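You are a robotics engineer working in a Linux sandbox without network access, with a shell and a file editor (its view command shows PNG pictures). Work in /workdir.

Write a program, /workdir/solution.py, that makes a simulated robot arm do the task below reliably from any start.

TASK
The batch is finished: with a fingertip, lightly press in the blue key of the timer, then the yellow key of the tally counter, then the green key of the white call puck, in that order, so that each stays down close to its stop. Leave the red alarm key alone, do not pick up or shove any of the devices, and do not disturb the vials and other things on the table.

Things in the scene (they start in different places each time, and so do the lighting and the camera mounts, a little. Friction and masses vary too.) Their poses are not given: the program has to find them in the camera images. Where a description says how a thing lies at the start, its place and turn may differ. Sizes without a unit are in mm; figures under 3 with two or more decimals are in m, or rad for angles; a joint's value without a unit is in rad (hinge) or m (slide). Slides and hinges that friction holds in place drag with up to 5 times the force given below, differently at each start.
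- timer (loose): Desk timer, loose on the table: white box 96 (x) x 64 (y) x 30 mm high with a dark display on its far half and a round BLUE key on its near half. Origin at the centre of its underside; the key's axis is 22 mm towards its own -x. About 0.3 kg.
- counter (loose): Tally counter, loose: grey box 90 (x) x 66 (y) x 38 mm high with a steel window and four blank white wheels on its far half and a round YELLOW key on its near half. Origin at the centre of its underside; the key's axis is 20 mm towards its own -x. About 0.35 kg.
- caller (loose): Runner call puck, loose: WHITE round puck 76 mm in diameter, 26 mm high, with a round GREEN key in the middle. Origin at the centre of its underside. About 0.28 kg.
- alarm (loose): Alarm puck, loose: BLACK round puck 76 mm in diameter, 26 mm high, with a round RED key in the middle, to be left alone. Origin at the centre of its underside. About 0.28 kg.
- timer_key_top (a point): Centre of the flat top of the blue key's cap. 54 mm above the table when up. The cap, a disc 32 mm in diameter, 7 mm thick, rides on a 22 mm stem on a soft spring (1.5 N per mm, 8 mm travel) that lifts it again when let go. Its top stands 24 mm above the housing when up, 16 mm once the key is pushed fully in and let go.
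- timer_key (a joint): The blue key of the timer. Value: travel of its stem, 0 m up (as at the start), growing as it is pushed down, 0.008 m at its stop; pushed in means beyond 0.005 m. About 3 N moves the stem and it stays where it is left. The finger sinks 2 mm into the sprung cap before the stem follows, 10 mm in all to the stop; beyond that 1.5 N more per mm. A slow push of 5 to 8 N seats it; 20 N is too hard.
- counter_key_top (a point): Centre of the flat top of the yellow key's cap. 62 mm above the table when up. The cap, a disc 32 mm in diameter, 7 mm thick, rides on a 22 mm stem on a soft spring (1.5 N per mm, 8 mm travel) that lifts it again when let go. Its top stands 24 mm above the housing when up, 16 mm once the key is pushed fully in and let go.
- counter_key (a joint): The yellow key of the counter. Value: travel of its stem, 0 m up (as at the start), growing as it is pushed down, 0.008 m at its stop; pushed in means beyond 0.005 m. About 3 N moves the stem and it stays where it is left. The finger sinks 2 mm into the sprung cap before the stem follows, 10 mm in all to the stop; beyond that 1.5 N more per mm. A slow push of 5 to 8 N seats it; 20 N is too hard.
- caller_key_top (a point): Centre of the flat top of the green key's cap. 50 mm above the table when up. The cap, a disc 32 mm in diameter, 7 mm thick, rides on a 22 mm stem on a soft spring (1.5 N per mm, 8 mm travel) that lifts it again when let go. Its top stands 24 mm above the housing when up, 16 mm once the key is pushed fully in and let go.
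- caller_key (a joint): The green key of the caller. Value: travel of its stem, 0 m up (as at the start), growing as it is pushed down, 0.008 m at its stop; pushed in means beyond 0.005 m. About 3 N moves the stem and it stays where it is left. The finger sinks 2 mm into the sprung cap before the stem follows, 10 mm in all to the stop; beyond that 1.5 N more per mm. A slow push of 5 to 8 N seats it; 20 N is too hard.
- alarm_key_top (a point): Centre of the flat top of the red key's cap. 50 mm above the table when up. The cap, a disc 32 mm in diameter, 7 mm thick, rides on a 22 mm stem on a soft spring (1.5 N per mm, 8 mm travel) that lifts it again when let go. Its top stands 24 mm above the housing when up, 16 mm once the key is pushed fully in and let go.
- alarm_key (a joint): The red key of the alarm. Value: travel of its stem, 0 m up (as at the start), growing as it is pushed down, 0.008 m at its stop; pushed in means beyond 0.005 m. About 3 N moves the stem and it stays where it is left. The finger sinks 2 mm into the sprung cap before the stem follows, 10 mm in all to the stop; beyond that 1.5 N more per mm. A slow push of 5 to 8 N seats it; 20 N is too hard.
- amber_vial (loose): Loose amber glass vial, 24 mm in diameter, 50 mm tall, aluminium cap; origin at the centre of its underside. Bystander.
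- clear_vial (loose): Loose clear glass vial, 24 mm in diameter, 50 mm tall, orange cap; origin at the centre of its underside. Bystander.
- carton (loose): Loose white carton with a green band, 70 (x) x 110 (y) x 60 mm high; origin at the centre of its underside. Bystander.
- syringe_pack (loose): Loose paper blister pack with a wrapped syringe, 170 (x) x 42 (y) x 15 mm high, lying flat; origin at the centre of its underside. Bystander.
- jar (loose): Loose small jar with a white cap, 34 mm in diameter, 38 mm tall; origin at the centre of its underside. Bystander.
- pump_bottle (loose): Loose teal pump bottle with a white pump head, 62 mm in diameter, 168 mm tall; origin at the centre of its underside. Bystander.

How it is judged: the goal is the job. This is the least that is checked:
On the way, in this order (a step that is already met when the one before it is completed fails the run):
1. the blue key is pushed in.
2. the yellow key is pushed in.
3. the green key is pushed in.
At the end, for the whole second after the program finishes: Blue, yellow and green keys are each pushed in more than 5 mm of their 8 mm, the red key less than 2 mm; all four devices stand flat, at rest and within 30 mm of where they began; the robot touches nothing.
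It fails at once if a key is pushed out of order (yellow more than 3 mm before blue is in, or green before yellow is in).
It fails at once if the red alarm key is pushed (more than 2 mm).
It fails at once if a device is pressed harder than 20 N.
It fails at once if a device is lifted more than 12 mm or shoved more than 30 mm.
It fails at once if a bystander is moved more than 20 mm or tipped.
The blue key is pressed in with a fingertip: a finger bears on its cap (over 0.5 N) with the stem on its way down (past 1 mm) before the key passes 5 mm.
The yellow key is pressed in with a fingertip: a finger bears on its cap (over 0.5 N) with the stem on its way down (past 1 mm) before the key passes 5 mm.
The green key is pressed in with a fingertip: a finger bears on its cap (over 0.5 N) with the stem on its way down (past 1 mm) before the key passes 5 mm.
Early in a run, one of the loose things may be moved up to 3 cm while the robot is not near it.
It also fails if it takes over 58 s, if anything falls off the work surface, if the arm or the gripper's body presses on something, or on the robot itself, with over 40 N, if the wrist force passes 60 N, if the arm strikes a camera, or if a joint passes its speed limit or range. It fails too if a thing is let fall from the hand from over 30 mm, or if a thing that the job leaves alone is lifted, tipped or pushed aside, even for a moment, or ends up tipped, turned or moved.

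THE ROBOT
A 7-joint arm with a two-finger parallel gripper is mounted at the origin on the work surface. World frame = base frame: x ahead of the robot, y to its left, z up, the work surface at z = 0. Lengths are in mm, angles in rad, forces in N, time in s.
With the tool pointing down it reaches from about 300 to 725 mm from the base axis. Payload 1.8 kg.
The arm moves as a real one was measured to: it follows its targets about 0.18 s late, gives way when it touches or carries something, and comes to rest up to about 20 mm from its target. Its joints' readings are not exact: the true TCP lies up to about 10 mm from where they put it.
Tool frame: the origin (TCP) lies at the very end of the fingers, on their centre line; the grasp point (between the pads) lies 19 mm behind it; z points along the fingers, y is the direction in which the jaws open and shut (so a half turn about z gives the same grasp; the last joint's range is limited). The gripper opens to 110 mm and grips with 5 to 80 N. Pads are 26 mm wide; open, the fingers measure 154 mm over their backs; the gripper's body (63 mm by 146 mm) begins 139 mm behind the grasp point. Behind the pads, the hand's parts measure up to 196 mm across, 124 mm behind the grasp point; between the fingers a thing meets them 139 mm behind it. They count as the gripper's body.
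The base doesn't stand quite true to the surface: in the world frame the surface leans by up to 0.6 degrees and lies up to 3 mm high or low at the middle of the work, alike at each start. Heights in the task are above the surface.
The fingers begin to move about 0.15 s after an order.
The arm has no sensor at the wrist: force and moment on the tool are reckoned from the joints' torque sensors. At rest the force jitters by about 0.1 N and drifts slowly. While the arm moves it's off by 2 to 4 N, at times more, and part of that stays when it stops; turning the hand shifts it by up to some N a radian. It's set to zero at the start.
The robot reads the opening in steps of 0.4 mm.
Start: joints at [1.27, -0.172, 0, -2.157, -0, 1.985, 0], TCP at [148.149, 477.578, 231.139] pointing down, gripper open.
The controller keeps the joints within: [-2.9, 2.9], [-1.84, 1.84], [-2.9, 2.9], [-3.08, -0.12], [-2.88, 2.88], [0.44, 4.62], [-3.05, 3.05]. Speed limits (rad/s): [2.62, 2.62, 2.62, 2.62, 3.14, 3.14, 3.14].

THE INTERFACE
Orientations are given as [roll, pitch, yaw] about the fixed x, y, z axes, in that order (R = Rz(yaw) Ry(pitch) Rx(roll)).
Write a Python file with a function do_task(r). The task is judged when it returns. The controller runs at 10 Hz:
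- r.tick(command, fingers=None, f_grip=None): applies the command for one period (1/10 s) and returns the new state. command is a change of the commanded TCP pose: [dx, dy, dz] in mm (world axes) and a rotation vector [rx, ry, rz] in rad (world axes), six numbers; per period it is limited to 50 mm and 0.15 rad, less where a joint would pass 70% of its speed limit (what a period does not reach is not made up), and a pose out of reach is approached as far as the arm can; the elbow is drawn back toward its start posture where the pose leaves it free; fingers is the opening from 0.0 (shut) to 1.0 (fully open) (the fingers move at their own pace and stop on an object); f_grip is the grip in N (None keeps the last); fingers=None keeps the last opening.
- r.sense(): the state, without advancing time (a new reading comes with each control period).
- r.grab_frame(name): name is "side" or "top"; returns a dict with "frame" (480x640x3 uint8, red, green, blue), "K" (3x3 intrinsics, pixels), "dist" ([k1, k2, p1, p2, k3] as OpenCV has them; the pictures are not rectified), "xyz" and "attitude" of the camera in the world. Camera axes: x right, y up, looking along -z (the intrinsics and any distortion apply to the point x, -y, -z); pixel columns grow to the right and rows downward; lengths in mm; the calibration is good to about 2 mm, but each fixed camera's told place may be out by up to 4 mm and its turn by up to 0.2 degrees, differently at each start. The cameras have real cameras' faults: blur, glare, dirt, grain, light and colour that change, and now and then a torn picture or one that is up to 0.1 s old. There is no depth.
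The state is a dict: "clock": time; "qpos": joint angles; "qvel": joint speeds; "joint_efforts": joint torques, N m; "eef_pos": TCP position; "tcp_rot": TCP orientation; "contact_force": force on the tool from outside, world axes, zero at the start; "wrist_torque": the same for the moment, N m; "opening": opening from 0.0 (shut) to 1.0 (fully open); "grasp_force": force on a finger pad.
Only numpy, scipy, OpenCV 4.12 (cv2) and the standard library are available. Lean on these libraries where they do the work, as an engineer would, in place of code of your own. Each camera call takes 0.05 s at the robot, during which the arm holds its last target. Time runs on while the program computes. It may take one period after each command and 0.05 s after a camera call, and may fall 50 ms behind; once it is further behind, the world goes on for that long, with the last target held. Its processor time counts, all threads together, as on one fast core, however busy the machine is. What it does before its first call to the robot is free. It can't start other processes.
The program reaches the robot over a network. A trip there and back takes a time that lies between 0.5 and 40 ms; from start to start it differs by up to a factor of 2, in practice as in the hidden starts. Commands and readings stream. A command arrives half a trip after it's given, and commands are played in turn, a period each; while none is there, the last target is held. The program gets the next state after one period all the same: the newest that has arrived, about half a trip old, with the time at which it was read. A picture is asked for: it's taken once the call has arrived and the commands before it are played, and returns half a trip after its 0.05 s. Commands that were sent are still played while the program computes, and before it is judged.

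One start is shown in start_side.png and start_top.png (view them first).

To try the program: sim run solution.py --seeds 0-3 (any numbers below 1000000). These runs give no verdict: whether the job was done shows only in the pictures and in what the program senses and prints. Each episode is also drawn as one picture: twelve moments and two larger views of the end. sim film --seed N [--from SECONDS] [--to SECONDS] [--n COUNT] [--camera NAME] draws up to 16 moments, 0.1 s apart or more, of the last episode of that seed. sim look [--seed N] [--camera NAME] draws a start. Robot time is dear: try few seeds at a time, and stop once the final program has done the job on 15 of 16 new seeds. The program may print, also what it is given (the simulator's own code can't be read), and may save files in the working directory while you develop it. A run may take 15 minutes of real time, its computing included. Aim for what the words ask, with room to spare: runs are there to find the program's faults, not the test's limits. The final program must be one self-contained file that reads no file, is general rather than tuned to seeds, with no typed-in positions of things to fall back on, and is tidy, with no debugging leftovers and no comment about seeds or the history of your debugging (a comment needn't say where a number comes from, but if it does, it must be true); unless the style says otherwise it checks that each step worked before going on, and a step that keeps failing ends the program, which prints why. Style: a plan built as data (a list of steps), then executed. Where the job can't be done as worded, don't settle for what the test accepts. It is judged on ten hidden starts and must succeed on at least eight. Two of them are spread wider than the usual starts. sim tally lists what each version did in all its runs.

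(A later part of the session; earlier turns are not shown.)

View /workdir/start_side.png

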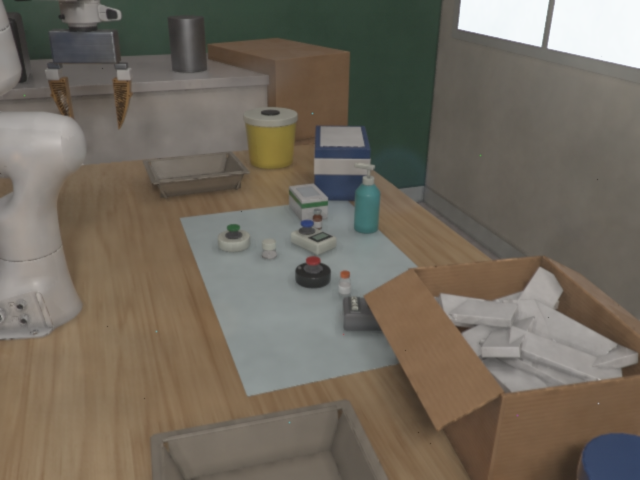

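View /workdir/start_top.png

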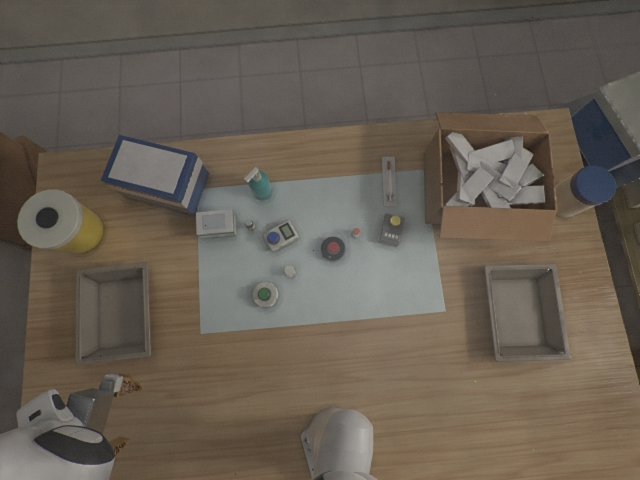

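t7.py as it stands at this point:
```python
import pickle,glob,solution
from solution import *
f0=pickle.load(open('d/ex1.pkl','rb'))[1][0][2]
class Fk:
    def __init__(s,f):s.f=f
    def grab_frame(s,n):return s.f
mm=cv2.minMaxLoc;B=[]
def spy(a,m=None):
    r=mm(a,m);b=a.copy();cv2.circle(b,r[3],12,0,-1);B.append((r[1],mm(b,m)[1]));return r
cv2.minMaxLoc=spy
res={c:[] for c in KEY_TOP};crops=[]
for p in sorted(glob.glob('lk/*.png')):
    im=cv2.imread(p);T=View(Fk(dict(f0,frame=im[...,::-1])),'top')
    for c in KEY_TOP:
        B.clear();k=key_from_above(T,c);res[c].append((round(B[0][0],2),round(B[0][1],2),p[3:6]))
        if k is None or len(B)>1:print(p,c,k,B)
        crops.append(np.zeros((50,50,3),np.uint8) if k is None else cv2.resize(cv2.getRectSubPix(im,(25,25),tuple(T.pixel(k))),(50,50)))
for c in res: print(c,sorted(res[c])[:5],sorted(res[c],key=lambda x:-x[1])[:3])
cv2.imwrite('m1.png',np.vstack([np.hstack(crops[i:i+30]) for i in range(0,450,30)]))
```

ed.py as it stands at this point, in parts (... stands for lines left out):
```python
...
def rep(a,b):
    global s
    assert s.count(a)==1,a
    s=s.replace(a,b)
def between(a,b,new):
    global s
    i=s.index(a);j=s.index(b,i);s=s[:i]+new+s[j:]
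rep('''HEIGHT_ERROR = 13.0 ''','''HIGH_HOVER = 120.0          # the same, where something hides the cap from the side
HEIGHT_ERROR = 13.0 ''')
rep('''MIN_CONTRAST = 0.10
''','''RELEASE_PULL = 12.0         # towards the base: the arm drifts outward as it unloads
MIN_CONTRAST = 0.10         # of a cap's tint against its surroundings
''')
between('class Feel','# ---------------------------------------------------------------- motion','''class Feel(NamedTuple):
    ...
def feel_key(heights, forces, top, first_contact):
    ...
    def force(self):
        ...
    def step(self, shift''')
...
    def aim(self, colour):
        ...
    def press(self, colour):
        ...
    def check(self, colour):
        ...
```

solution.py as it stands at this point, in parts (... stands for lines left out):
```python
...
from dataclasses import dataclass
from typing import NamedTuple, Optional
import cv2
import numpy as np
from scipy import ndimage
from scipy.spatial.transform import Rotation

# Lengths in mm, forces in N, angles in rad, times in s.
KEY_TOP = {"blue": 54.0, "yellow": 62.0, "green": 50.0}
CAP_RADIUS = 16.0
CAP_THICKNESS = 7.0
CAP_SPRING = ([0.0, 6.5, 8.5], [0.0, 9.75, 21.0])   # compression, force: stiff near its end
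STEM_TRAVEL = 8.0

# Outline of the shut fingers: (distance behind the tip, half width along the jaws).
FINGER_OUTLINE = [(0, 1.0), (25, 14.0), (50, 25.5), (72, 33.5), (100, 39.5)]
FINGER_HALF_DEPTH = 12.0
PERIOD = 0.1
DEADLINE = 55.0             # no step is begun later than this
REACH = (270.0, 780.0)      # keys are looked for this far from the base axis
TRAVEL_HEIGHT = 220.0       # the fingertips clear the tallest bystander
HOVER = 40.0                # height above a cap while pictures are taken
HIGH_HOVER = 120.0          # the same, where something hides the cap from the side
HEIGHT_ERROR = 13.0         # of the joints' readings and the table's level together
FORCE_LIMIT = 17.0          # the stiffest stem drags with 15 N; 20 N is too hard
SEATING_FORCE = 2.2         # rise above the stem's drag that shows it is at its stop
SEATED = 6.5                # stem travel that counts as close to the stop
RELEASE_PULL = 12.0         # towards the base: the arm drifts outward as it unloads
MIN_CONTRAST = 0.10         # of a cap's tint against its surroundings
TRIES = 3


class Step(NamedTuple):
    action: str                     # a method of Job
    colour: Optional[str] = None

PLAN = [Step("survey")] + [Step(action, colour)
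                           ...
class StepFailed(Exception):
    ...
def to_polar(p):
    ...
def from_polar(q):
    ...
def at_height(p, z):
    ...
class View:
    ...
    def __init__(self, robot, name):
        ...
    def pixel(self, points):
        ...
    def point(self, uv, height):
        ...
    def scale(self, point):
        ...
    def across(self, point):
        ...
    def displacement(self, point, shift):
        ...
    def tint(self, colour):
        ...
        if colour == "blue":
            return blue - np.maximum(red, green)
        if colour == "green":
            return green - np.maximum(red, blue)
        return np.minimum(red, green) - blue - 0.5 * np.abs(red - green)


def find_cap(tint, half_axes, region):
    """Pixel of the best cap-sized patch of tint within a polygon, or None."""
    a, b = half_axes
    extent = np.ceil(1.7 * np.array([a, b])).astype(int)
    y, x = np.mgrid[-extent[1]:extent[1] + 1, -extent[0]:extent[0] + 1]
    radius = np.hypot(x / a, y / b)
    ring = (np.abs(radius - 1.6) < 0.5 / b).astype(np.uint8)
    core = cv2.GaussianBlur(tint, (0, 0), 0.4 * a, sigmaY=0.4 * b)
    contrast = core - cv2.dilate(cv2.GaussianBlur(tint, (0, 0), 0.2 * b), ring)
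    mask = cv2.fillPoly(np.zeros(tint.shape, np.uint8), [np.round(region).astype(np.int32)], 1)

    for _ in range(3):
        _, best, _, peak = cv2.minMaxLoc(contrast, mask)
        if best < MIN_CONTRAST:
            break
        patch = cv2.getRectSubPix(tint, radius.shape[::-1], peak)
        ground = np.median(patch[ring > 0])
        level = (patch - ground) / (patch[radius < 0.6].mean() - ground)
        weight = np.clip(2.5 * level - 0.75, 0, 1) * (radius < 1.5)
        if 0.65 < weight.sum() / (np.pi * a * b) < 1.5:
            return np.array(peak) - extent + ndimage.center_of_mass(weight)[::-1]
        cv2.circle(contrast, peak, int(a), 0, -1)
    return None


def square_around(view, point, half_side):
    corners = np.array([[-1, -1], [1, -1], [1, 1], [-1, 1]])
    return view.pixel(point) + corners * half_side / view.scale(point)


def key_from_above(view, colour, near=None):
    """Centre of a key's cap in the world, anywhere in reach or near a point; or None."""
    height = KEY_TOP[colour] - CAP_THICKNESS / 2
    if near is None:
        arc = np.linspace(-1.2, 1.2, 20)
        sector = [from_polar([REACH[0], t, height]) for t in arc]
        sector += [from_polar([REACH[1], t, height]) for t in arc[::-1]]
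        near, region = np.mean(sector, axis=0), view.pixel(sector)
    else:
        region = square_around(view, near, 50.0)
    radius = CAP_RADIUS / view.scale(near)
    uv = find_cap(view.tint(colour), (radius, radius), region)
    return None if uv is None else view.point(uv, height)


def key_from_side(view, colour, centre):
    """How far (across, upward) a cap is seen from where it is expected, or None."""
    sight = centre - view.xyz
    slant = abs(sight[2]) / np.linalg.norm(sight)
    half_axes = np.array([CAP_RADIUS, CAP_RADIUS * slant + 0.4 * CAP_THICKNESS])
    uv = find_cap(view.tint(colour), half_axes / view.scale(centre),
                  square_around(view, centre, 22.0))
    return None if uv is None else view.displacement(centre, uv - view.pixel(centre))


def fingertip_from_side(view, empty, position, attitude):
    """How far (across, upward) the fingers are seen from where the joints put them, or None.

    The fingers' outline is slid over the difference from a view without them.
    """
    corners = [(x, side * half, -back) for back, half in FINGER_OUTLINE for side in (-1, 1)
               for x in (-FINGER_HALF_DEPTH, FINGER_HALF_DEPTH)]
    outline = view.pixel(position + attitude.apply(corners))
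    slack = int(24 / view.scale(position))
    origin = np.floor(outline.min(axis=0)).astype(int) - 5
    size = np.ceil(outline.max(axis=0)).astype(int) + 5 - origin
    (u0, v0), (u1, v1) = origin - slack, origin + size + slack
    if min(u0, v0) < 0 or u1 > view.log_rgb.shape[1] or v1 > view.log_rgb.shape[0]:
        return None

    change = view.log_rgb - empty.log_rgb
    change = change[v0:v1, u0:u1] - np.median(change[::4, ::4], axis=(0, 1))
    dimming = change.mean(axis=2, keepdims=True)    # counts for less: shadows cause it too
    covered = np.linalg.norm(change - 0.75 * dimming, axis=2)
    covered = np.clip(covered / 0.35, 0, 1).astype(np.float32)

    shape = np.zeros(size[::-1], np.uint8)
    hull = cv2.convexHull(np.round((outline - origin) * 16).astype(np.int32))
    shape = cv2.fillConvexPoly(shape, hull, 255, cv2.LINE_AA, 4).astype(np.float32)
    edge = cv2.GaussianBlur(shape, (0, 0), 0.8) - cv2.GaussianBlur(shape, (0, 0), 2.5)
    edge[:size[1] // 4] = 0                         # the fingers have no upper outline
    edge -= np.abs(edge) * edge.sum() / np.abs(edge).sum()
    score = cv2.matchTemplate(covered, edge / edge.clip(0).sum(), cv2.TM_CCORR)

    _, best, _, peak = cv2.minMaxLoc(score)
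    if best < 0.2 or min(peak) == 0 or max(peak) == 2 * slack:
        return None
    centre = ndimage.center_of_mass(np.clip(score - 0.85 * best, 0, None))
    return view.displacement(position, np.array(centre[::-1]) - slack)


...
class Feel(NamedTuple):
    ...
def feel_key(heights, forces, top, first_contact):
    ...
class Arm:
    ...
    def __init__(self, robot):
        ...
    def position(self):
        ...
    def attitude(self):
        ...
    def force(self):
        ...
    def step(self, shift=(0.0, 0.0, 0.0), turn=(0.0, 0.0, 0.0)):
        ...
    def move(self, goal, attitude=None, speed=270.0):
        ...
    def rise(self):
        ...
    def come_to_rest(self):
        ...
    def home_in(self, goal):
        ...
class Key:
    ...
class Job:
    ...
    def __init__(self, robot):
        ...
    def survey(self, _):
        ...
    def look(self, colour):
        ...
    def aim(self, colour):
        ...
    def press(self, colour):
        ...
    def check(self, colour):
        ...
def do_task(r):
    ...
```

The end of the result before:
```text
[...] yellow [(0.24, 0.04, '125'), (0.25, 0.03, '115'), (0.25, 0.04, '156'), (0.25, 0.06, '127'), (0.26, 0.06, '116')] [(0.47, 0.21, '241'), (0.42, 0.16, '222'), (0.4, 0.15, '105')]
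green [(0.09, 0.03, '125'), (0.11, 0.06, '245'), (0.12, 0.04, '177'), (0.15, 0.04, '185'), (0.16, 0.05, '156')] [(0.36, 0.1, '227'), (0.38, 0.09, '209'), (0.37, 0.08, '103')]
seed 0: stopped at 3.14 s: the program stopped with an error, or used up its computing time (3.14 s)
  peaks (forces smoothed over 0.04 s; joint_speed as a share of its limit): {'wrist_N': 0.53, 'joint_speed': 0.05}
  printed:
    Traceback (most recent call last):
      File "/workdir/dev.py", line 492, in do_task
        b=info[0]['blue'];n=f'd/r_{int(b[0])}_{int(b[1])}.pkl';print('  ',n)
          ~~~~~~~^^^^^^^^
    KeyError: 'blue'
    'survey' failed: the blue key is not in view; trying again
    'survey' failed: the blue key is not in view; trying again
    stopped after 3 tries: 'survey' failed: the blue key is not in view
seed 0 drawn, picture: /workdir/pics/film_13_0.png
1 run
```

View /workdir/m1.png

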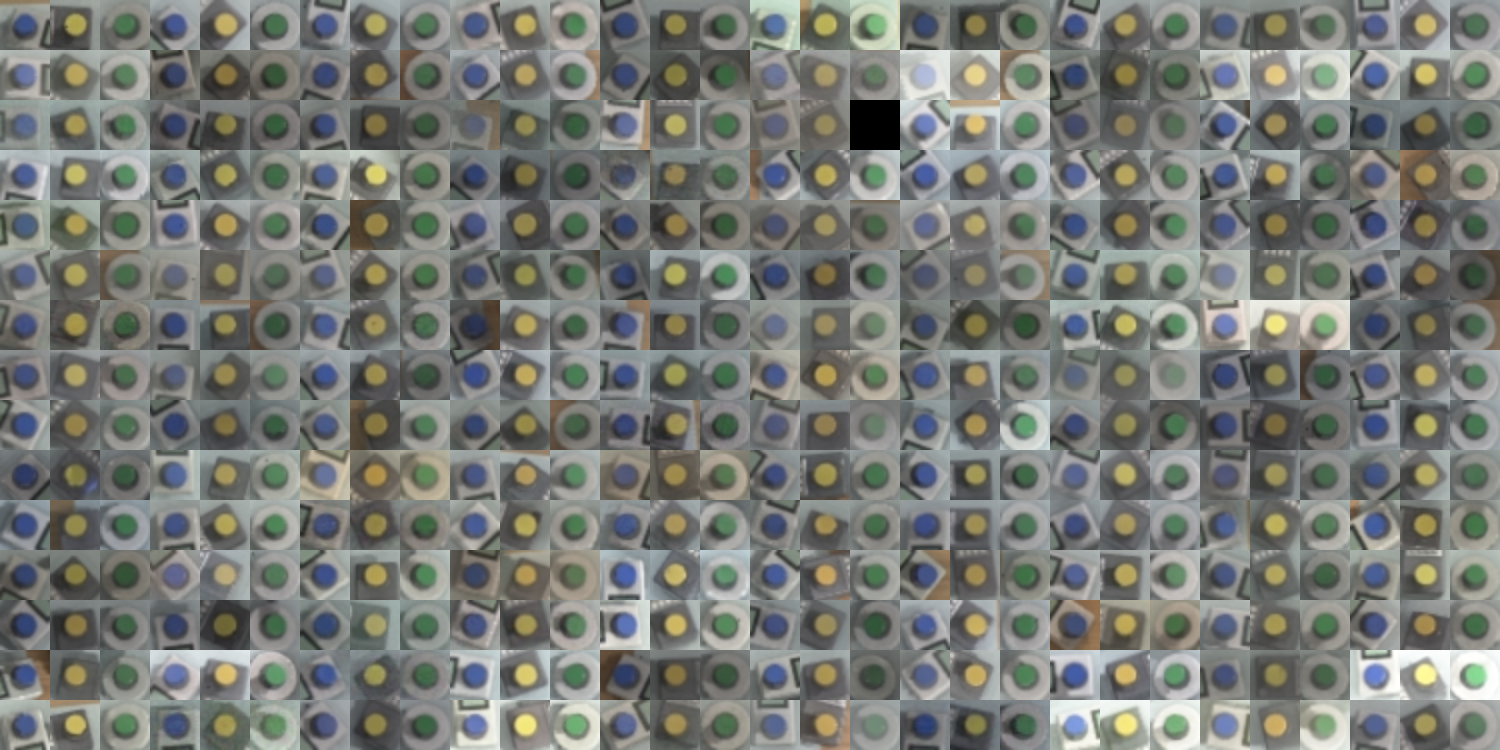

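```bash
cd /workdir; p=$(sim look --seed 0 --camera top | awk '{print $2}'); cp $p lk/000.png;  p=$(sim look --seed 0 --camera side | awk '{print $2}'); python3 -c "
import cv2,numpy as np
a=[cv2.imread(x) for x in('lk/000.png','$p','lk/125.png','lk/190.png')]
cv2.imwrite('m1.png',np.vstack([np.hstack([cv2.resize(x[120:370,140:500],None,fx=2.5,fy=2.5) for x in a[i:i+2]]) for i in(0,2)]))"; sed -i '/imwrite/d' t7.py; python3 t7.py
```

View /workdir/m1.png

```text
lk/000.png blue None [(0.07515239715576172, 0.006569121032953262)]
lk/125.png green None [(0.08549127727746964, 0.026671960949897766)]
blue [(0.08, 0.01, '000'), (0.14, 0.02, '116'), (0.17, 0.02, '123'), (0.18, 0.02, '158'), (0.19, 0.02, '151')] [(0.4, 0.14, '190'), (0.41, 0.06, '121'), (0.4, 0.06, '223')]
yellow [(0.24, 0.04, '125'), (0.25, 0.03, '115'), (0.25, 0.04, '156'), (0.25, 0.06, '127'), (0.26, 0.06, '116')] [(0.47, 0.21, '241'), (0.42, 0.16, '222'), (0.4, 0.15, '105')]
green [(0.09, 0.03, '125'), (0.11, 0.06, '245'), (0.12, 0.04, '177'), (0.13, 0.01, '000'), (0.15, 0.04, '185')] [(0.36, 0.1, '227'), (0.38, 0.09, '209'), (0.37, 0.08, '103')]
```

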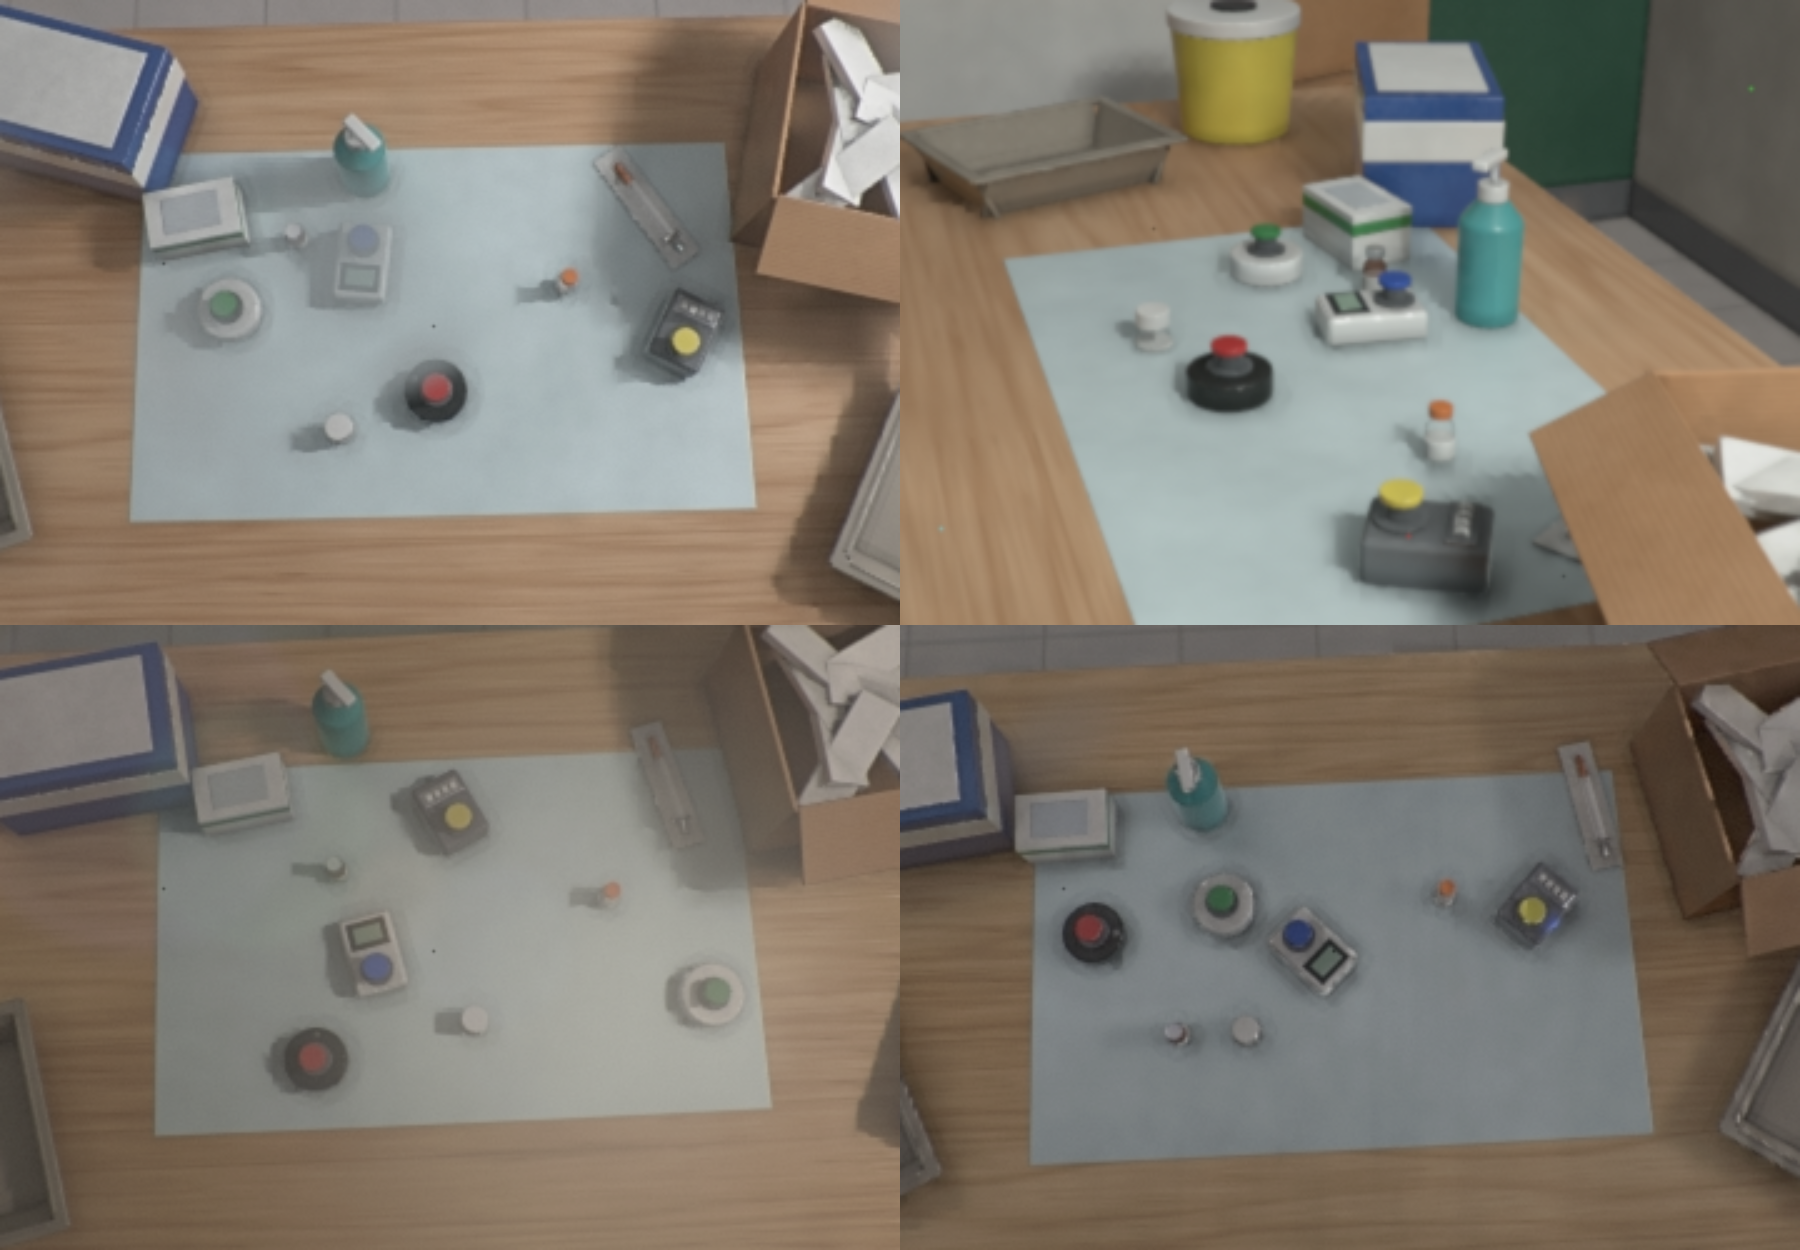

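```bash
cd /workdir; cat > t8.py <<'E'
import pickle,glob
from solution import *
np.set_printoptions(suppress=True,precision=2,linewidth=200)
f0=pickle.load(open('d/ex1.pkl','rb'))[1][0][2]
class Fk:
    def __init__(s,f):s.f=f
    def grab_frame(s,n):return s.f
def cands(T,c):
    tint=T.tint(c);a=b=5.4
    extent=np.array([10,10]);y,x=np.mgrid[-10:11,-10:11];radius=np.hypot(x/a,y/b);ring=(np.abs(radius-1.6)<.5/b).astype(np.uint8)
    con=cv2.GaussianBlur(tint,(0,0),.4*a)-cv2.dilate(cv2.GaussianBlur(tint,(0,0),.2*b),ring)
    m=np.zeros(tint.shape,np.uint8);m[150:360,150:490]=1;o=[]
    for _ in range(4):
        _,best,_,p=cv2.minMaxLoc(con,m)
        if best<.025:break
        patch=cv2.getRectSubPix(tint,(21,21),p);g=np.median(patch[ring>0]);lv=(patch-g)/(patch[radius<.6].mean()-g)
        w=np.clip(2.5*lv-.75,0,1)*(radius<1.5);q=np.array(p)-10+ndimage.center_of_mass(w)[::-1]
        patch=cv2.getRectSubPix(tint,(21,21),tuple(q));disc=np.clip(.5+(1-radius)*a/2.5,0,1);i=radius<1.7
        ncc=np.corrcoef(patch[i],disc[i])[0,1]
        P=cv2.getRectSubPix(T.log_rgb,(21,21),tuple(q));d=P[radius<.6].mean(0)-np.median(P[ring>0],0)
        hue=np.degrees(np.arctan2(np.sqrt(3)*(d[1]-d[2]),2*d[0]-d[1]-d[2]))%360
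        o.append([best,w.sum()/(np.pi*a*b),ncc,hue,*q]);cv2.circle(con,p,10,0,-1)
    return o
for c in KEY_TOP:
    A,D,S=[],[],[]
    for p in sorted(glob.glob('lk/*.png')):
        im=cv2.imread(p)[...,::-1];o=cands(View(Fk(dict(f0,frame=im)),'top'),c);A.append(o[0]);D+=o[1:]
        y,x=np.mgrid[:480,:640];al=(.8*np.exp(-((x-o[0][4])**2+(y-o[0][5])**2)/2/30**2))[...,None]
        im2=(im*(1-al)+al*im[150:350,200:440].mean()+np.random.randn(480,640,3)*al*1.5).clip(0,255).astype(np.uint8)
        S+=[k for k in cands(View(Fk(dict(f0,frame=im2)),'top'),c) if np.hypot(k[4]-o[0][4],k[5]-o[0][5])<3]
    for n,X in(('true',A),('smudged',S),('distr',D)):
        print(c,n,len(X));print(np.percentile(np.array(X)[:,:4],[0,2,50,98,100],axis=0).T)
    print([np.round(d[:4],2).tolist() for d in D if .65<d[1]<1.5 and d[2]>.9][:12],sum(.65<d[1]<1.5 and d[2]>.9 for d in D))
E
python3 t8.py
```

```text
blue true 151
[[  0.07   0.18   0.38   0.46   0.48]
 [  0.84   0.89   0.99   1.13   1.15]
 [  0.89   0.92   0.98   0.99   0.99]
 [216.53 218.45 222.82 229.54 231.9 ]]
blue smudged 150
[[  0.03   0.03   0.06   0.08   0.08]
 [  0.85   0.87   1.     1.14   1.21]
 [  0.87   0.92   0.97   0.98   0.98]
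 [216.36 220.55 226.52 233.12 238.95]]
blue distr 28
[[  0.03   0.03   0.04   0.16   0.18]
 [  0.49   0.54   0.96   1.47   1.54]
 [  0.48   0.49   0.69   0.81   0.83]
 [197.12 203.67 219.86 240.41 244.78]]
[] 0
yellow true 151
[[ 0.24  0.25  0.4   0.51  0.54]
 [ 0.9   0.94  1.07  1.22  1.28]
 [ 0.94  0.94  0.97  0.98  0.98]
 [44.36 45.74 52.21 57.93 59.83]]
yellow smudged 151
[[ 0.04  0.04  0.07  0.09  0.1 ]
 [ 0.84  0.88  1.02  1.14  1.17]
 [ 0.94  0.94  0.97  0.98  0.98]
 [41.23 42.79 49.86 56.77 61.53]]
yellow distr 399
[[  0.03   0.03   0.06   0.13   0.21]
 [  0.45   0.6    1.06   1.63   1.7 ]
 [  0.5    0.65   0.93   0.98   0.99]
 [  0.05   2.46  16.1  357.98 359.96]]
[[0.13, 0.96, 0.95, 21.57], [0.09, 1.18, 0.97, 13.59], [0.04, 0.79, 0.91, 3.77], [0.06, 1.13, 0.91, 19.46], [0.06, 1.18, 0.93, 16.62], [0.06, 1.25, 0.96, 9.35], [0.05, 1.05, 0.97, 7.51], [0.06, 1.26, 0.96, 8.69], [0.06, 1.06, 0.98, 16.04], [0.04, 1.04, 0.93, 6.56], [0.07, 1.16, 0.92, 19.9], [0.15, 0.8, 0.97, 16.71]] 269
green true 151
[[  0.09   0.13   0.28   0.37   0.38]
 [  0.77   0.81   0.92   1.07   1.09]
 [  0.96   0.97   0.98   0.99   0.99]
 [120.67 126.74 134.   140.08 147.31]]
green smudged 145
[[  0.03   0.03   0.04   0.06   0.06]
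 [  0.74   0.81   0.92   1.05   1.14]
 [  0.92   0.92   0.96   0.98   0.98]
 [123.21 125.98 135.36 149.48 164.57]]
green distr 154
[[  0.03   0.03   0.06   0.08   0.1 ]
 [  0.6    0.83   1.05   1.28   1.49]
 [  0.33   0.58   0.84   0.91   0.97]
 [ 41.09  94.35 127.97 151.8  215.69]]
[[0.06, 0.98, 0.91, 129.09], [0.06, 1.05, 0.9, 120.28], [0.03, 1.18, 0.97, 41.09], [0.06, 1.04, 0.91, 135.17], [0.08, 0.86, 0.91, 122.91], [0.07, 1.13, 0.9, 129.89], [0.06, 1.07, 0.9, 142.59], [0.06, 1.07, 0.91, 139.57], [0.1, 1.09, 0.9, 133.81], [0.06, 1.13, 0.91, 125.12], [0.07, 1.1, 0.9, 138.87], [0.07, 1.1, 0.9, 131.83]] 12
```

```bash
cd /workdir; cat > ed2.py <<'E'
exec(open('ed.py').read().split("rep('''HEIGHT")[0])
rep('''MIN_CONTRAST = 0.10         # of a cap's tint against its surroundings
''','')
rep('''CAP_RADIUS = 16.0
''','''KEY_HUE = {"blue": (200, 250), "yellow": (35, 80), "green": (105, 170)}     # degrees
CAP_RADIUS = 16.0
''')
between('def find_cap','def square_around','''def hue_of(log_rgb):
    red, green, blue = log_rgb
    return np.degrees(np.arctan2(np.sqrt(3) * (green - blue), 2 * red - green - blue)) % 360


def find_cap(view, colour, half_axes, region, min_contrast):
    """Pixel of the patch within a polygon that is most like a cap, or None.

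    Glare and dirt weaken a cap's contrast, but leave its size, shape and hue.
    """
    a, b = half_axes
    extent = np.ceil(1.7 * np.array([a, b])).astype(int)
    y, x = np.mgrid[-extent[1]:extent[1] + 1, -extent[0]:extent[0] + 1]
    radius = np.hypot(x / a, y / b)
    core, ring, near = radius < 0.6, np.abs(radius - 1.6) < 0.5 / b, radius < 1.7
    ideal = np.clip(0.5 + (1 - radius) * b / 2.5, 0, 1)

    tint = view.tint(colour)
    contrast = cv2.GaussianBlur(tint, (0, 0), 0.4 * a, sigmaY=0.4 * b)
    contrast -= cv2.dilate(cv2.GaussianBlur(tint, (0, 0), 0.2 * b), ring.astype(np.uint8))
    mask = cv2.fillPoly(np.zeros(tint.shape, np.uint8), [np.round(region).astype(np.int32)], 1)

    found, best = None, 0.0
    for _ in range(8):
        _, strength, _, peak = cv2.minMaxLoc(contrast, mask)
        if strength < min_contrast:
            break
        cv2.circle(mask, peak, int(1.5 * b), 0, -1)
        patch = cv2.getRectSubPix(tint, radius.shape[::-1], peak)
        ground = np.median(patch[ring])
        level = (patch - ground) / max(patch[core].mean() - ground, min_contrast)
        weight = np.clip(2.5 * level - 0.75, 0, 1) * (radius < 1.5)
        if not 0.65 < weight.sum() / (np.pi * a * b) < 1.5:
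            continue
        uv = np.array(peak) - extent + ndimage.center_of_mass(weight)[::-1]
        patch = cv2.getRectSubPix(tint, radius.shape[::-1], tuple(uv))
        roundness = np.corrcoef(patch[near], ideal[near])[0, 1]
        patch = cv2.getRectSubPix(view.log_rgb, radius.shape[::-1], tuple(uv))
        hue = hue_of(patch[core].mean(axis=0) - np.median(patch[ring], axis=0))
        score = strength * roundness ** 20
        if roundness > 0.82 and KEY_HUE[colour][0] < hue < KEY_HUE[colour][1] and score > best:
            found, best = uv, score
    return found


''')
rep('find_cap(view.tint(colour), (radius, radius), region)','find_cap(view, colour, (radius, radius), region, min_contrast=0.02)')
rep('''find_cap(view.tint(colour), half_axes / view.scale(centre),
                  square_around(view, centre, 22.0))''','''find_cap(view, colour, half_axes / view.scale(centre),
                  square_around(view, centre, 22.0), min_contrast=0.05)''')
open('solution.py','w').write(s)
E
python3 ed2.py; cat solution.py dev_tail.py > dev.py
cat > t9.py <<'E'
import pickle,glob,time,solution
from solution import *
np.set_printoptions(suppress=True,precision=2,linewidth=200)
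f0=pickle.load(open('d/ex1.pkl','rb'))[1][0][2]
class Fk:
    def __init__(s,l):s.l=list(l)
    def grab_frame(s,n):return s.l.pop(0)
V=lambda im:View(Fk([dict(f0,frame=im)]*3),'top')
crops=[];st={c:[0,0,0] for c in KEY_TOP};y,x=np.mgrid[:480,:640]
for p in sorted(glob.glob('lk/*.png')):
    im=cv2.imread(p)[...,::-1];T=V(im)
    for c in KEY_TOP:
        k=key_from_above(T,c)
        if k is None:print('miss',p,c);continue
        u=T.pixel(k);crops.append(cv2.resize(cv2.getRectSubPix(im[...,::-1].copy(),(25,25),tuple(u)),(50,50)))
        al=(.8*np.exp(-((x-u[0])**2+(y-u[1])**2)/2/30**2))[...,None]
        k2=key_from_above(V((im*(1-al)+al*im[150:350,200:440].mean()+np.random.randn(480,640,3)*al*1.5).clip(0,255).astype(np.uint8)),c)
        st[c][1 if k2 is None else 0 if np.linalg.norm(k2-k)<4 else 2]+=1
print('smudged ok/miss/wrong',st)
cv2.imwrite('m1.png',np.vstack([np.hstack(crops[i:i+30]) for i in range(0,450,30)]))
cc=np.corrcoef;RR=[]
def spy(a,b):r=cc(a,b);RR.append(r[0,1]);return r
np.corrcoef=spy;fp=0;N=0;rng=np.random.default_rng(0)
for n in glob.glob('d/r_*.pkl'):
    log,fr,info=pickle.load(open(n,'rb'));o=[]
    for c in KEY_TOP:
        k=[x for x in info[1:] if x[0]==c][-1][1]
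        for t in('look','aim','check'):
            l=[f for tg,cm,f,_ in fr if tg==(t,c) and cm=='side'][-3:]
            if l:
                S=View(Fk(l),'');RR.clear();u=key_from_side(S,c,k);o.append(round(float(RR[0]),2) if u is not None else ('NONE',RR[:]))
        for _ in range(20):
            q=np.array([rng.uniform(330,700),rng.uniform(-350,350),k[2]])
            if np.linalg.norm(S.pixel(q)-S.pixel(k))>35: N+=1;fp+=key_from_side(S,c,q) is not None
    print(n,o)
print('false pos',fp,N)
E
python3 t9.py
```

View /workdir/m1.png

```text
smudged ok/miss/wrong {'blue': [150, 1, 0], 'yellow': [149, 0, 2], 'green': [147, 4, 0]}
d/r_453_-334.pkl [0.97, 0.97, 0.98, 0.92, 0.94, 0.98, 0.96, 0.96, 0.98]
d/r_598_354.pkl [0.89, 0.89, 0.91, 0.98, 0.98, 0.99, 0.97, 0.97, 0.98]
d/r_554_-81.pkl [0.98, 0.98, 0.99, 0.99, 0.99, 0.96, 0.96]
d/r_431_47.pkl [0.98, 0.98, 0.99, 0.97, 0.97, 0.97, 0.94, 0.94, 0.95]
d/r_572_-241.pkl [0.92, 0.91, 0.87, 0.99, 0.99, 0.98, 0.97, 0.97, 0.97]
d/r_522_-262.pkl [0.99, 0.98, 0.98, 0.97, 0.98, 0.98, ('NONE', [np.float64(0.9307751739742741)]), ('NONE', [np.float64(0.9329171980815391)]), 0.94]
d/r_620_23.pkl [0.97, 0.97, 0.98, 0.98, 0.98, 0.99, 0.97, 0.97, 0.97]
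d/r_516_-298.pkl [0.98, 0.98, 0.99, 0.98, 0.98, 0.96, 0.97, 0.97, 0.98]
false pos 0 419
```

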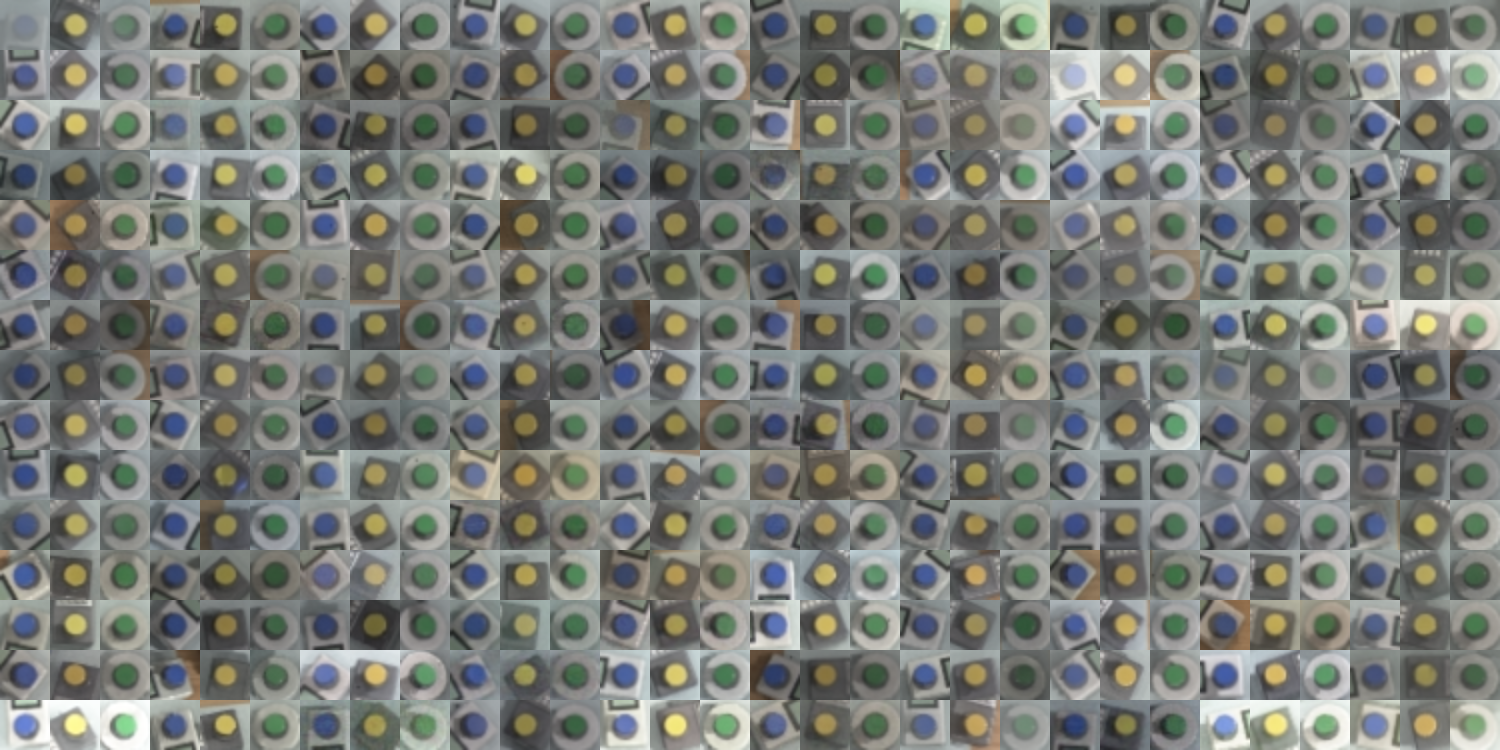

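```bash
cd /workdir; sed -i 's/"yellow": (35, 80), "green": (105, 170)/"yellow": (39, 80), "green": (90, 170)/' solution.py; cat solution.py dev_tail.py > dev.py; sed -i "s/        u=T.pixel(k);/        if k[0]>600 and k[1]<-230 or np.hypot(*k[:2])>730 or np.hypot(*k[:2])<350: print(p,c,k.round())\n        u=T.pixel(k);/" t9.py; python3 t9.py
```

```text
lk/114.png green [ 603. -336.   46.]
lk/115.png green [743.   3.  46.]
lk/126.png yellow [744.   6.  58.]
lk/163.png blue [ 625. -355.   50.]
lk/230.png blue [ 619. -330.   50.]
smudged ok/miss/wrong {'blue': [150, 1, 0], 'yellow': [150, 0, 1], 'green': [145, 4, 2]}
d/r_453_-334.pkl [0.97, 0.97, 0.98, 0.92, 0.94, 0.98, 0.96, 0.96, 0.98]
d/r_598_354.pkl [0.89, 0.89, 0.91, 0.98, 0.98, 0.99, 0.97, 0.97, 0.98]
d/r_554_-81.pkl [0.98, 0.98, 0.99, 0.99, 0.99, 0.96, 0.96]
d/r_431_47.pkl [0.98, 0.98, 0.99, 0.97, 0.97, 0.97, 0.94, 0.94, 0.95]
d/r_572_-241.pkl [0.92, 0.91, 0.87, 0.99, 0.99, 0.98, 0.97, 0.97, 0.97]
d/r_522_-262.pkl [0.99, 0.98, 0.98, 0.97, 0.98, 0.98, 0.93, 0.93, 0.94]
d/r_620_23.pkl [0.97, 0.97, 0.98, 0.98, 0.98, 0.99, 0.97, 0.97, 0.97]
d/r_516_-298.pkl [0.98, 0.98, 0.99, 0.98, 0.98, 0.96, 0.97, 0.97, 0.98]
false pos 0 419
```

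```bash
cd /workdir; sim run dev.py --seeds 0,163,230,115; python3 ev.py 4
```

View /workdir/m2.png

```text
seed 0: ran (44.94 s, 0.06 s of it while the program computed)
  peaks (forces smoothed over 0.04 s; joint_speed as a share of its limit): {'wrist_N': 15.74, 'joint_speed': 0.33}
  printed:
      t=7.4 blue at [643.  89.  50.] moved [ 0.1 -0.1] side [-3.6 -3.3] corr [ 1.6 -0.6]
    blue: pressed with 14.1 N, stem felt to be in 8.0 mm
    blue: cap seen to stay 8.4 mm lower
      t=20.0 yellow at [ 506. -285.   58.] moved [-0.  0.] side [-2.3 -5.8] corr [ 3.2 -1.3]
    yellow: pressed with 14.4 N, stem felt to be in 8.0 mm
    yellow: cap seen to stay 8.6 mm lower
      t=34.6 green at [567. 254.  46.] moved [ 0.1 -0.2] side [-4.3 -2. ] corr [ 0.8 -0.2]
    green: pressed with 13.6 N, stem felt to be in 8.0 mm
    green: cap seen to stay 7.9 mm lower
    done: the blue, yellow and green keys are in
       d/r_643_88.pkl
seed 163: ran (46.46 s, 0.05 s of it while the program computed)
  peaks (forces smoothed over 0.04 s; joint_speed as a share of its limit): {'wrist_N': 15.88, 'joint_speed': 0.34}
  printed:
      t=9.5 blue at [ 607. -337.   50.] moved [ 0.1 -0.5] side None corr [ 6.  -3.4]
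    blue: pressed with 12.0 N, stem felt to be in 8.0 mm
      t=23.4 yellow at [501.  67.  58.] moved [-0.  0.] side [-2.9  1.8] corr [ 6.9 -1.9]
    yellow: pressed with 13.7 N, stem felt to be in 8.0 mm
    yellow: cap seen to stay 7.9 mm lower
      t=36.1 green at [655.  59.  46.] moved [ 0. -0.] side [-1.5  2.4] corr [ 7.3 -3. ]
    green: pressed with 7.9 N, stem felt to be in 8.0 mm
    green: cap seen to stay 7.3 mm lower
    done: the blue, yellow and green keys are in
       d/r_606_-336.pkl
seed 230: ran (44.46 s, 0.25 s of it while the program computed)
  peaks (forces smoothed over 0.04 s; joint_speed as a share of its limit): {'wrist_N': 12.86, 'joint_speed': 0.24}
  printed:
      t=9.1 blue at [ 603. -344.   50.] moved [ 0.  -0.1] side None corr [ 4.1 -2.2]
    blue: pressed with 5.4 N, stem felt to be in 8.0 mm
      t=21.8 yellow at [594. -65.  58.] moved [-0.   0.1] side [-3.8 -5.1] corr [ 4.6 -1.8]
    yellow: pressed with 10.6 N, stem felt to be in 8.0 mm
    yellow: cap seen to stay 7.9 mm lower
      t=34.6 green at [652.  45.  47.] moved [0. 0.] side [-2.8 -4.3] corr [ 5.2 -2.1]
    green: pressed with 6.3 N, stem felt to be in 8.0 mm
    green: cap seen to stay 8.1 mm lower
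    done: the blue, yellow and green keys are in
       d/r_603_-344.pkl
seed 115: ran (41.61 s, 0.12 s of it while the program computed)
  peaks (forces smoothed over 0.04 s; joint_speed as a share of its limit): {'wrist_N': 15.06, 'joint_speed': 0.26}
  printed:
      t=7.0 blue at [457. -83.  50.] moved [-0.5  0.7] side [ 1.3 -5.1] corr [ 7.3 -2. ]
    blue: pressed with 6.4 N, stem felt to be in 8.0 mm
    blue: cap seen to stay 8.0 mm lower
      t=17.7 yellow at [ 394. -204.   58.] moved [0.2 0.6] side [ 0.2 -5.5] corr [ 5.1 -1.2]
    yellow: pressed with 6.6 N, stem felt to be in 8.0 mm
    yellow: cap seen to stay 8.5 mm lower
      t=29.8 green at [712.  12.  46.] moved [-0.2 -0.4] side [ 1.9 -4.2] corr [ 8.4 -4. ]
    green: pressed with 15.0 N, stem felt to be in 8.0 mm
    green: cap seen to stay 7.5 mm lower
    done: the blue, yellow and green keys are in
       d/r_457_-83.pkl
seed 0 drawn, picture: /workdir/pics/film_17_0.png
seed 115 drawn, picture: /workdir/pics/film_17_115.png
seed 163 drawn, picture: /workdir/pics/film_17_163.png
seed 230 drawn, picture: /workdir/pics/film_17_230.png
4 run
d/r_603_-344.pkl
   blue xy err at contact [-0.5  0.1] bottom [-0.3 -0. ] lat F [3.6 1.7] device moved [ 1.2 -0.8] ticks 36
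   yellow xy err at contact [1.3 0.4] bottom [1.5 0.5] lat F [5.6 1.3] device moved [ 2.6 -0.3] ticks 44
   green xy err at contact [0.8 0.4] bottom [1.  0.6] lat F [2.3 2.1] device moved [1.4 0.1] ticks 34
d/r_606_-336.pkl
   blue xy err at contact [-0.3 -0. ] bottom [ 2.1 -1.4] lat F [2.3 3.4] device moved [ 3.9 -2.2] ticks 48
   yellow xy err at contact [1.9 0.2] bottom [1.9 0.6] lat F [3.5 0.9] device moved [0.9 0.3] ticks 49
   green xy err at contact [1.4 0.5] bottom [3.7 0.6] lat F [4.4 1.3] device moved [5.  0.5] ticks 40
d/r_643_88.pkl
   blue xy err at contact [-0.7 -0.2] bottom [1.2 0.1] lat F [3.8 1.9] device moved [2.2 0.2] ticks 53
   yellow xy err at contact [1.9 0.6] bottom [2.  0.6] lat F [2.9 1.8] device moved [ 1.5 -0.9] ticks 52
   green xy err at contact [0.3 0.5] bottom [0.2 0.7] lat F [3.1 3.1] device moved [1.3 0.6] ticks 51
d/r_457_-83.pkl
   blue xy err at contact [ 2.1 -0.8] bottom [ 2.3 -0.6] lat F [2.2 1.7] device moved [ 2.6 -1. ] ticks 37
   yellow xy err at contact [ 1.8 -1.1] bottom [ 2.  -1.1] lat F [2.7 2.2] device moved [ 1.4 -1.8] ticks 33
   green xy err at contact [ 1.6 -0.4] bottom [ 3.4 -0.1] lat F [4.8 1.5] device moved [ 2.3 -0.1] ticks 51
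```

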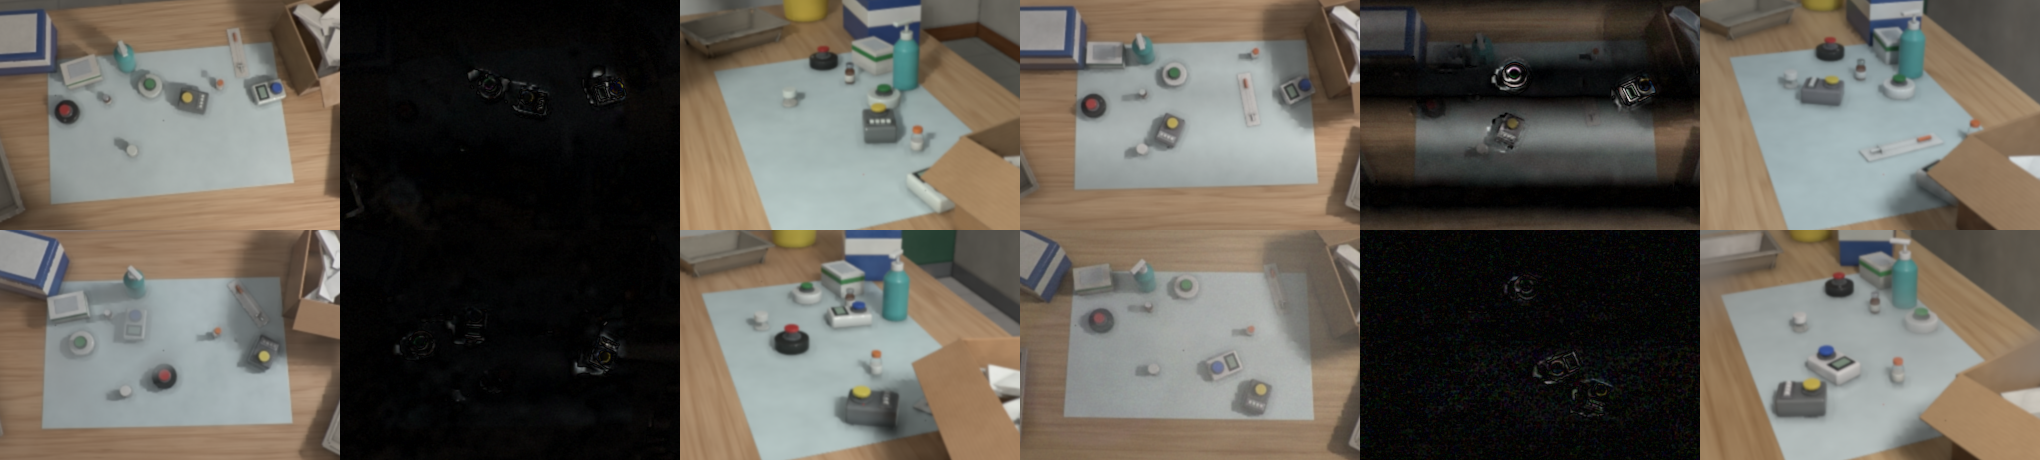

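```bash
cd /workdir; cat > t10.py <<'E'
import pickle,glob
from solution import *
np.set_printoptions(suppress=True,precision=1,linewidth=200)
class Fk:
    def __init__(s,l):s.l=list(l)
    def grab_frame(s,n):return s.l.pop(0)
y,x=np.mgrid[:480,:640];E=[];D=[]
for n in sorted(glob.glob('d/r_*.pkl')):
    log,fr,info=pickle.load(open(n,'rb'));o=[]
    e=[f for tg,cm,f,_ in fr if tg[0]=='survey' and cm=='side'][-3:]
    for c in KEY_TOP:
        l=[(f,s) for tg,cm,f,s in fr if tg==('aim',c) and cm=='side'][-3:];s=l[-1][1];l=[a for a,_ in l]
        V=View(Fk(l),'');R=Rotation.from_euler('xyz',s['tcp_rot']);d=fingertip_from_side(V,View(Fk(e),''),s['eef_pos'],R)
        u=V.pixel(s['eef_pos']);al=(.8*np.exp(-((x-u[0]-8)**2+(y-u[1]+15)**2)/2/40**2))[...,None]
        sm=lambda L:View(Fk([dict(f,frame=(f['frame']*(1-al)+al*f['frame'].mean()*1.2+np.random.randn(480,640,3)*al*1.5).clip(0,255).astype(np.uint8)) for f in L]),'')
        d2=fingertip_from_side(sm(l),sm(e),s['eef_pos'],R);o.append((d.round(1).tolist(),None if d2 is None else round(float(d2[0]-d[0]),1)))
    print(n,o)
E
python3 t10.py
python3 - <<'E'
exec(open('ed.py').read().split("rep('''HEIGHT")[0])
rep('''    covered = np.clip(covered / 0.35, 0, 1).astype(np.float32)
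''','''    full = np.clip(0.6 * np.percentile(covered, 85), 0.06, 0.35)    # less under glare or dirt
    covered = np.clip(covered / full, 0, 1).astype(np.float32)
''')
open('solution.py','w').write(s)
E
echo; python3 t10.py; sim film --seed 163 --from 7 --to 15 --n 4 --camera side
```

```text
d/r_431_47.pkl [([-9.2, 1.5], None), ([-5.9, 5.7], 0.3), ([-8.4, 5.9], None)]
d/r_453_-334.pkl [([-5.8, -1.2], -0.1), ([-9.0, -4.6], -0.2), ([-9.9, -2.6], None)]
d/r_457_-83.pkl [([-6.3, -5.1], 0.3), ([-5.0, -4.1], 0.2), ([-7.6, -9.0], -0.6)]
d/r_516_-298.pkl [([-6.2, 0.5], 0.0), ([-6.9, -2.2], None), ([-7.8, -2.6], None)]
d/r_522_-262.pkl [([-8.9, -3.8], None), ([-9.6, -4.1], None), ([-9.4, -7.6], -0.8)]
d/r_554_-81.pkl [([-7.0, -0.7], -0.1), ([-6.2, -0.4], 0.1), ([-6.1, -1.2], None)]
d/r_572_-241.pkl [([-6.8, -3.9], -0.4), ([-8.3, -1.5], None), ([-8.8, -4.1], 0.5)]
d/r_598_354.pkl [([-4.5, -4.6], None), ([-4.7, -4.5], -0.1), ([-5.1, -6.8], None)]
d/r_603_-344.pkl [([-7.9, -5.3], -1.0), ([-8.7, -5.2], -0.3), ([-8.2, -6.3], -0.5)]
d/r_606_-336.pkl [([-9.1, 1.9], None), ([-10.0, -1.7], None), ([-9.4, -3.8], -0.9)]
d/r_620_23.pkl [([-5.7, -9.5], -0.3), ([-5.6, -5.6], -0.0), ([-5.8, -6.5], None)]
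d/r_643_88.pkl [([-5.2, -7.6], -0.7), ([-5.7, -3.8], -0.1), ([-5.1, -1.1], None)]

d/r_431_47.pkl [([-9.0, -1.8], -0.3), ([-5.9, 4.3], -0.2), ([-8.6, 2.5], -0.2)]
d/r_453_-334.pkl [([-5.8, -1.2], -0.4), ([-9.0, -4.6], -0.3), ([-9.8, -6.1], -0.5)]
d/r_457_-83.pkl [([-6.3, -5.3], -0.7), ([-5.1, -4.2], -0.6), ([-7.5, -10.9], -1.4)]
d/r_516_-298.pkl [([-6.2, 0.2], -0.3), ([-7.2, -6.0], -0.3), ([-7.8, -2.9], -0.8)]
d/r_522_-262.pkl [([-8.9, -4.4], -0.3), ([-9.6, -5.5], -0.2), ([-9.4, -7.6], -0.5)]
d/r_554_-81.pkl [([-7.0, -1.0], -0.3), ([-6.2, -0.5], -0.2), ([-6.1, -5.1], 0.3)]
d/r_572_-241.pkl [([-6.8, -4.1], -0.9), ([-8.1, -4.6], 2.1), ([-8.7, -4.9], -0.3)]
d/r_598_354.pkl [([-4.4, -8.3], -1.6), ([-4.8, -5.3], -0.3), ([-4.7, -9.4], -0.9)]
d/r_603_-344.pkl [([-7.5, -7.0], -0.8), ([-8.7, -5.3], -0.5), ([-8.2, -6.4], -0.8)]
d/r_606_-336.pkl [([-8.9, -0.1], -0.8), ([-9.9, -3.1], -0.1), ([-9.3, -4.5], -0.7)]
d/r_620_23.pkl [([-5.7, -9.8], -0.7), ([-5.6, -5.6], -0.2), ([-6.0, -9.8], 0.2)]
d/r_643_88.pkl [([-5.1, -8.1], -0.6), ([-5.7, -3.8], -0.3), ([-5.9, -4.5], -6.8)]
picture: /workdir/pics/part_0_163.png
```

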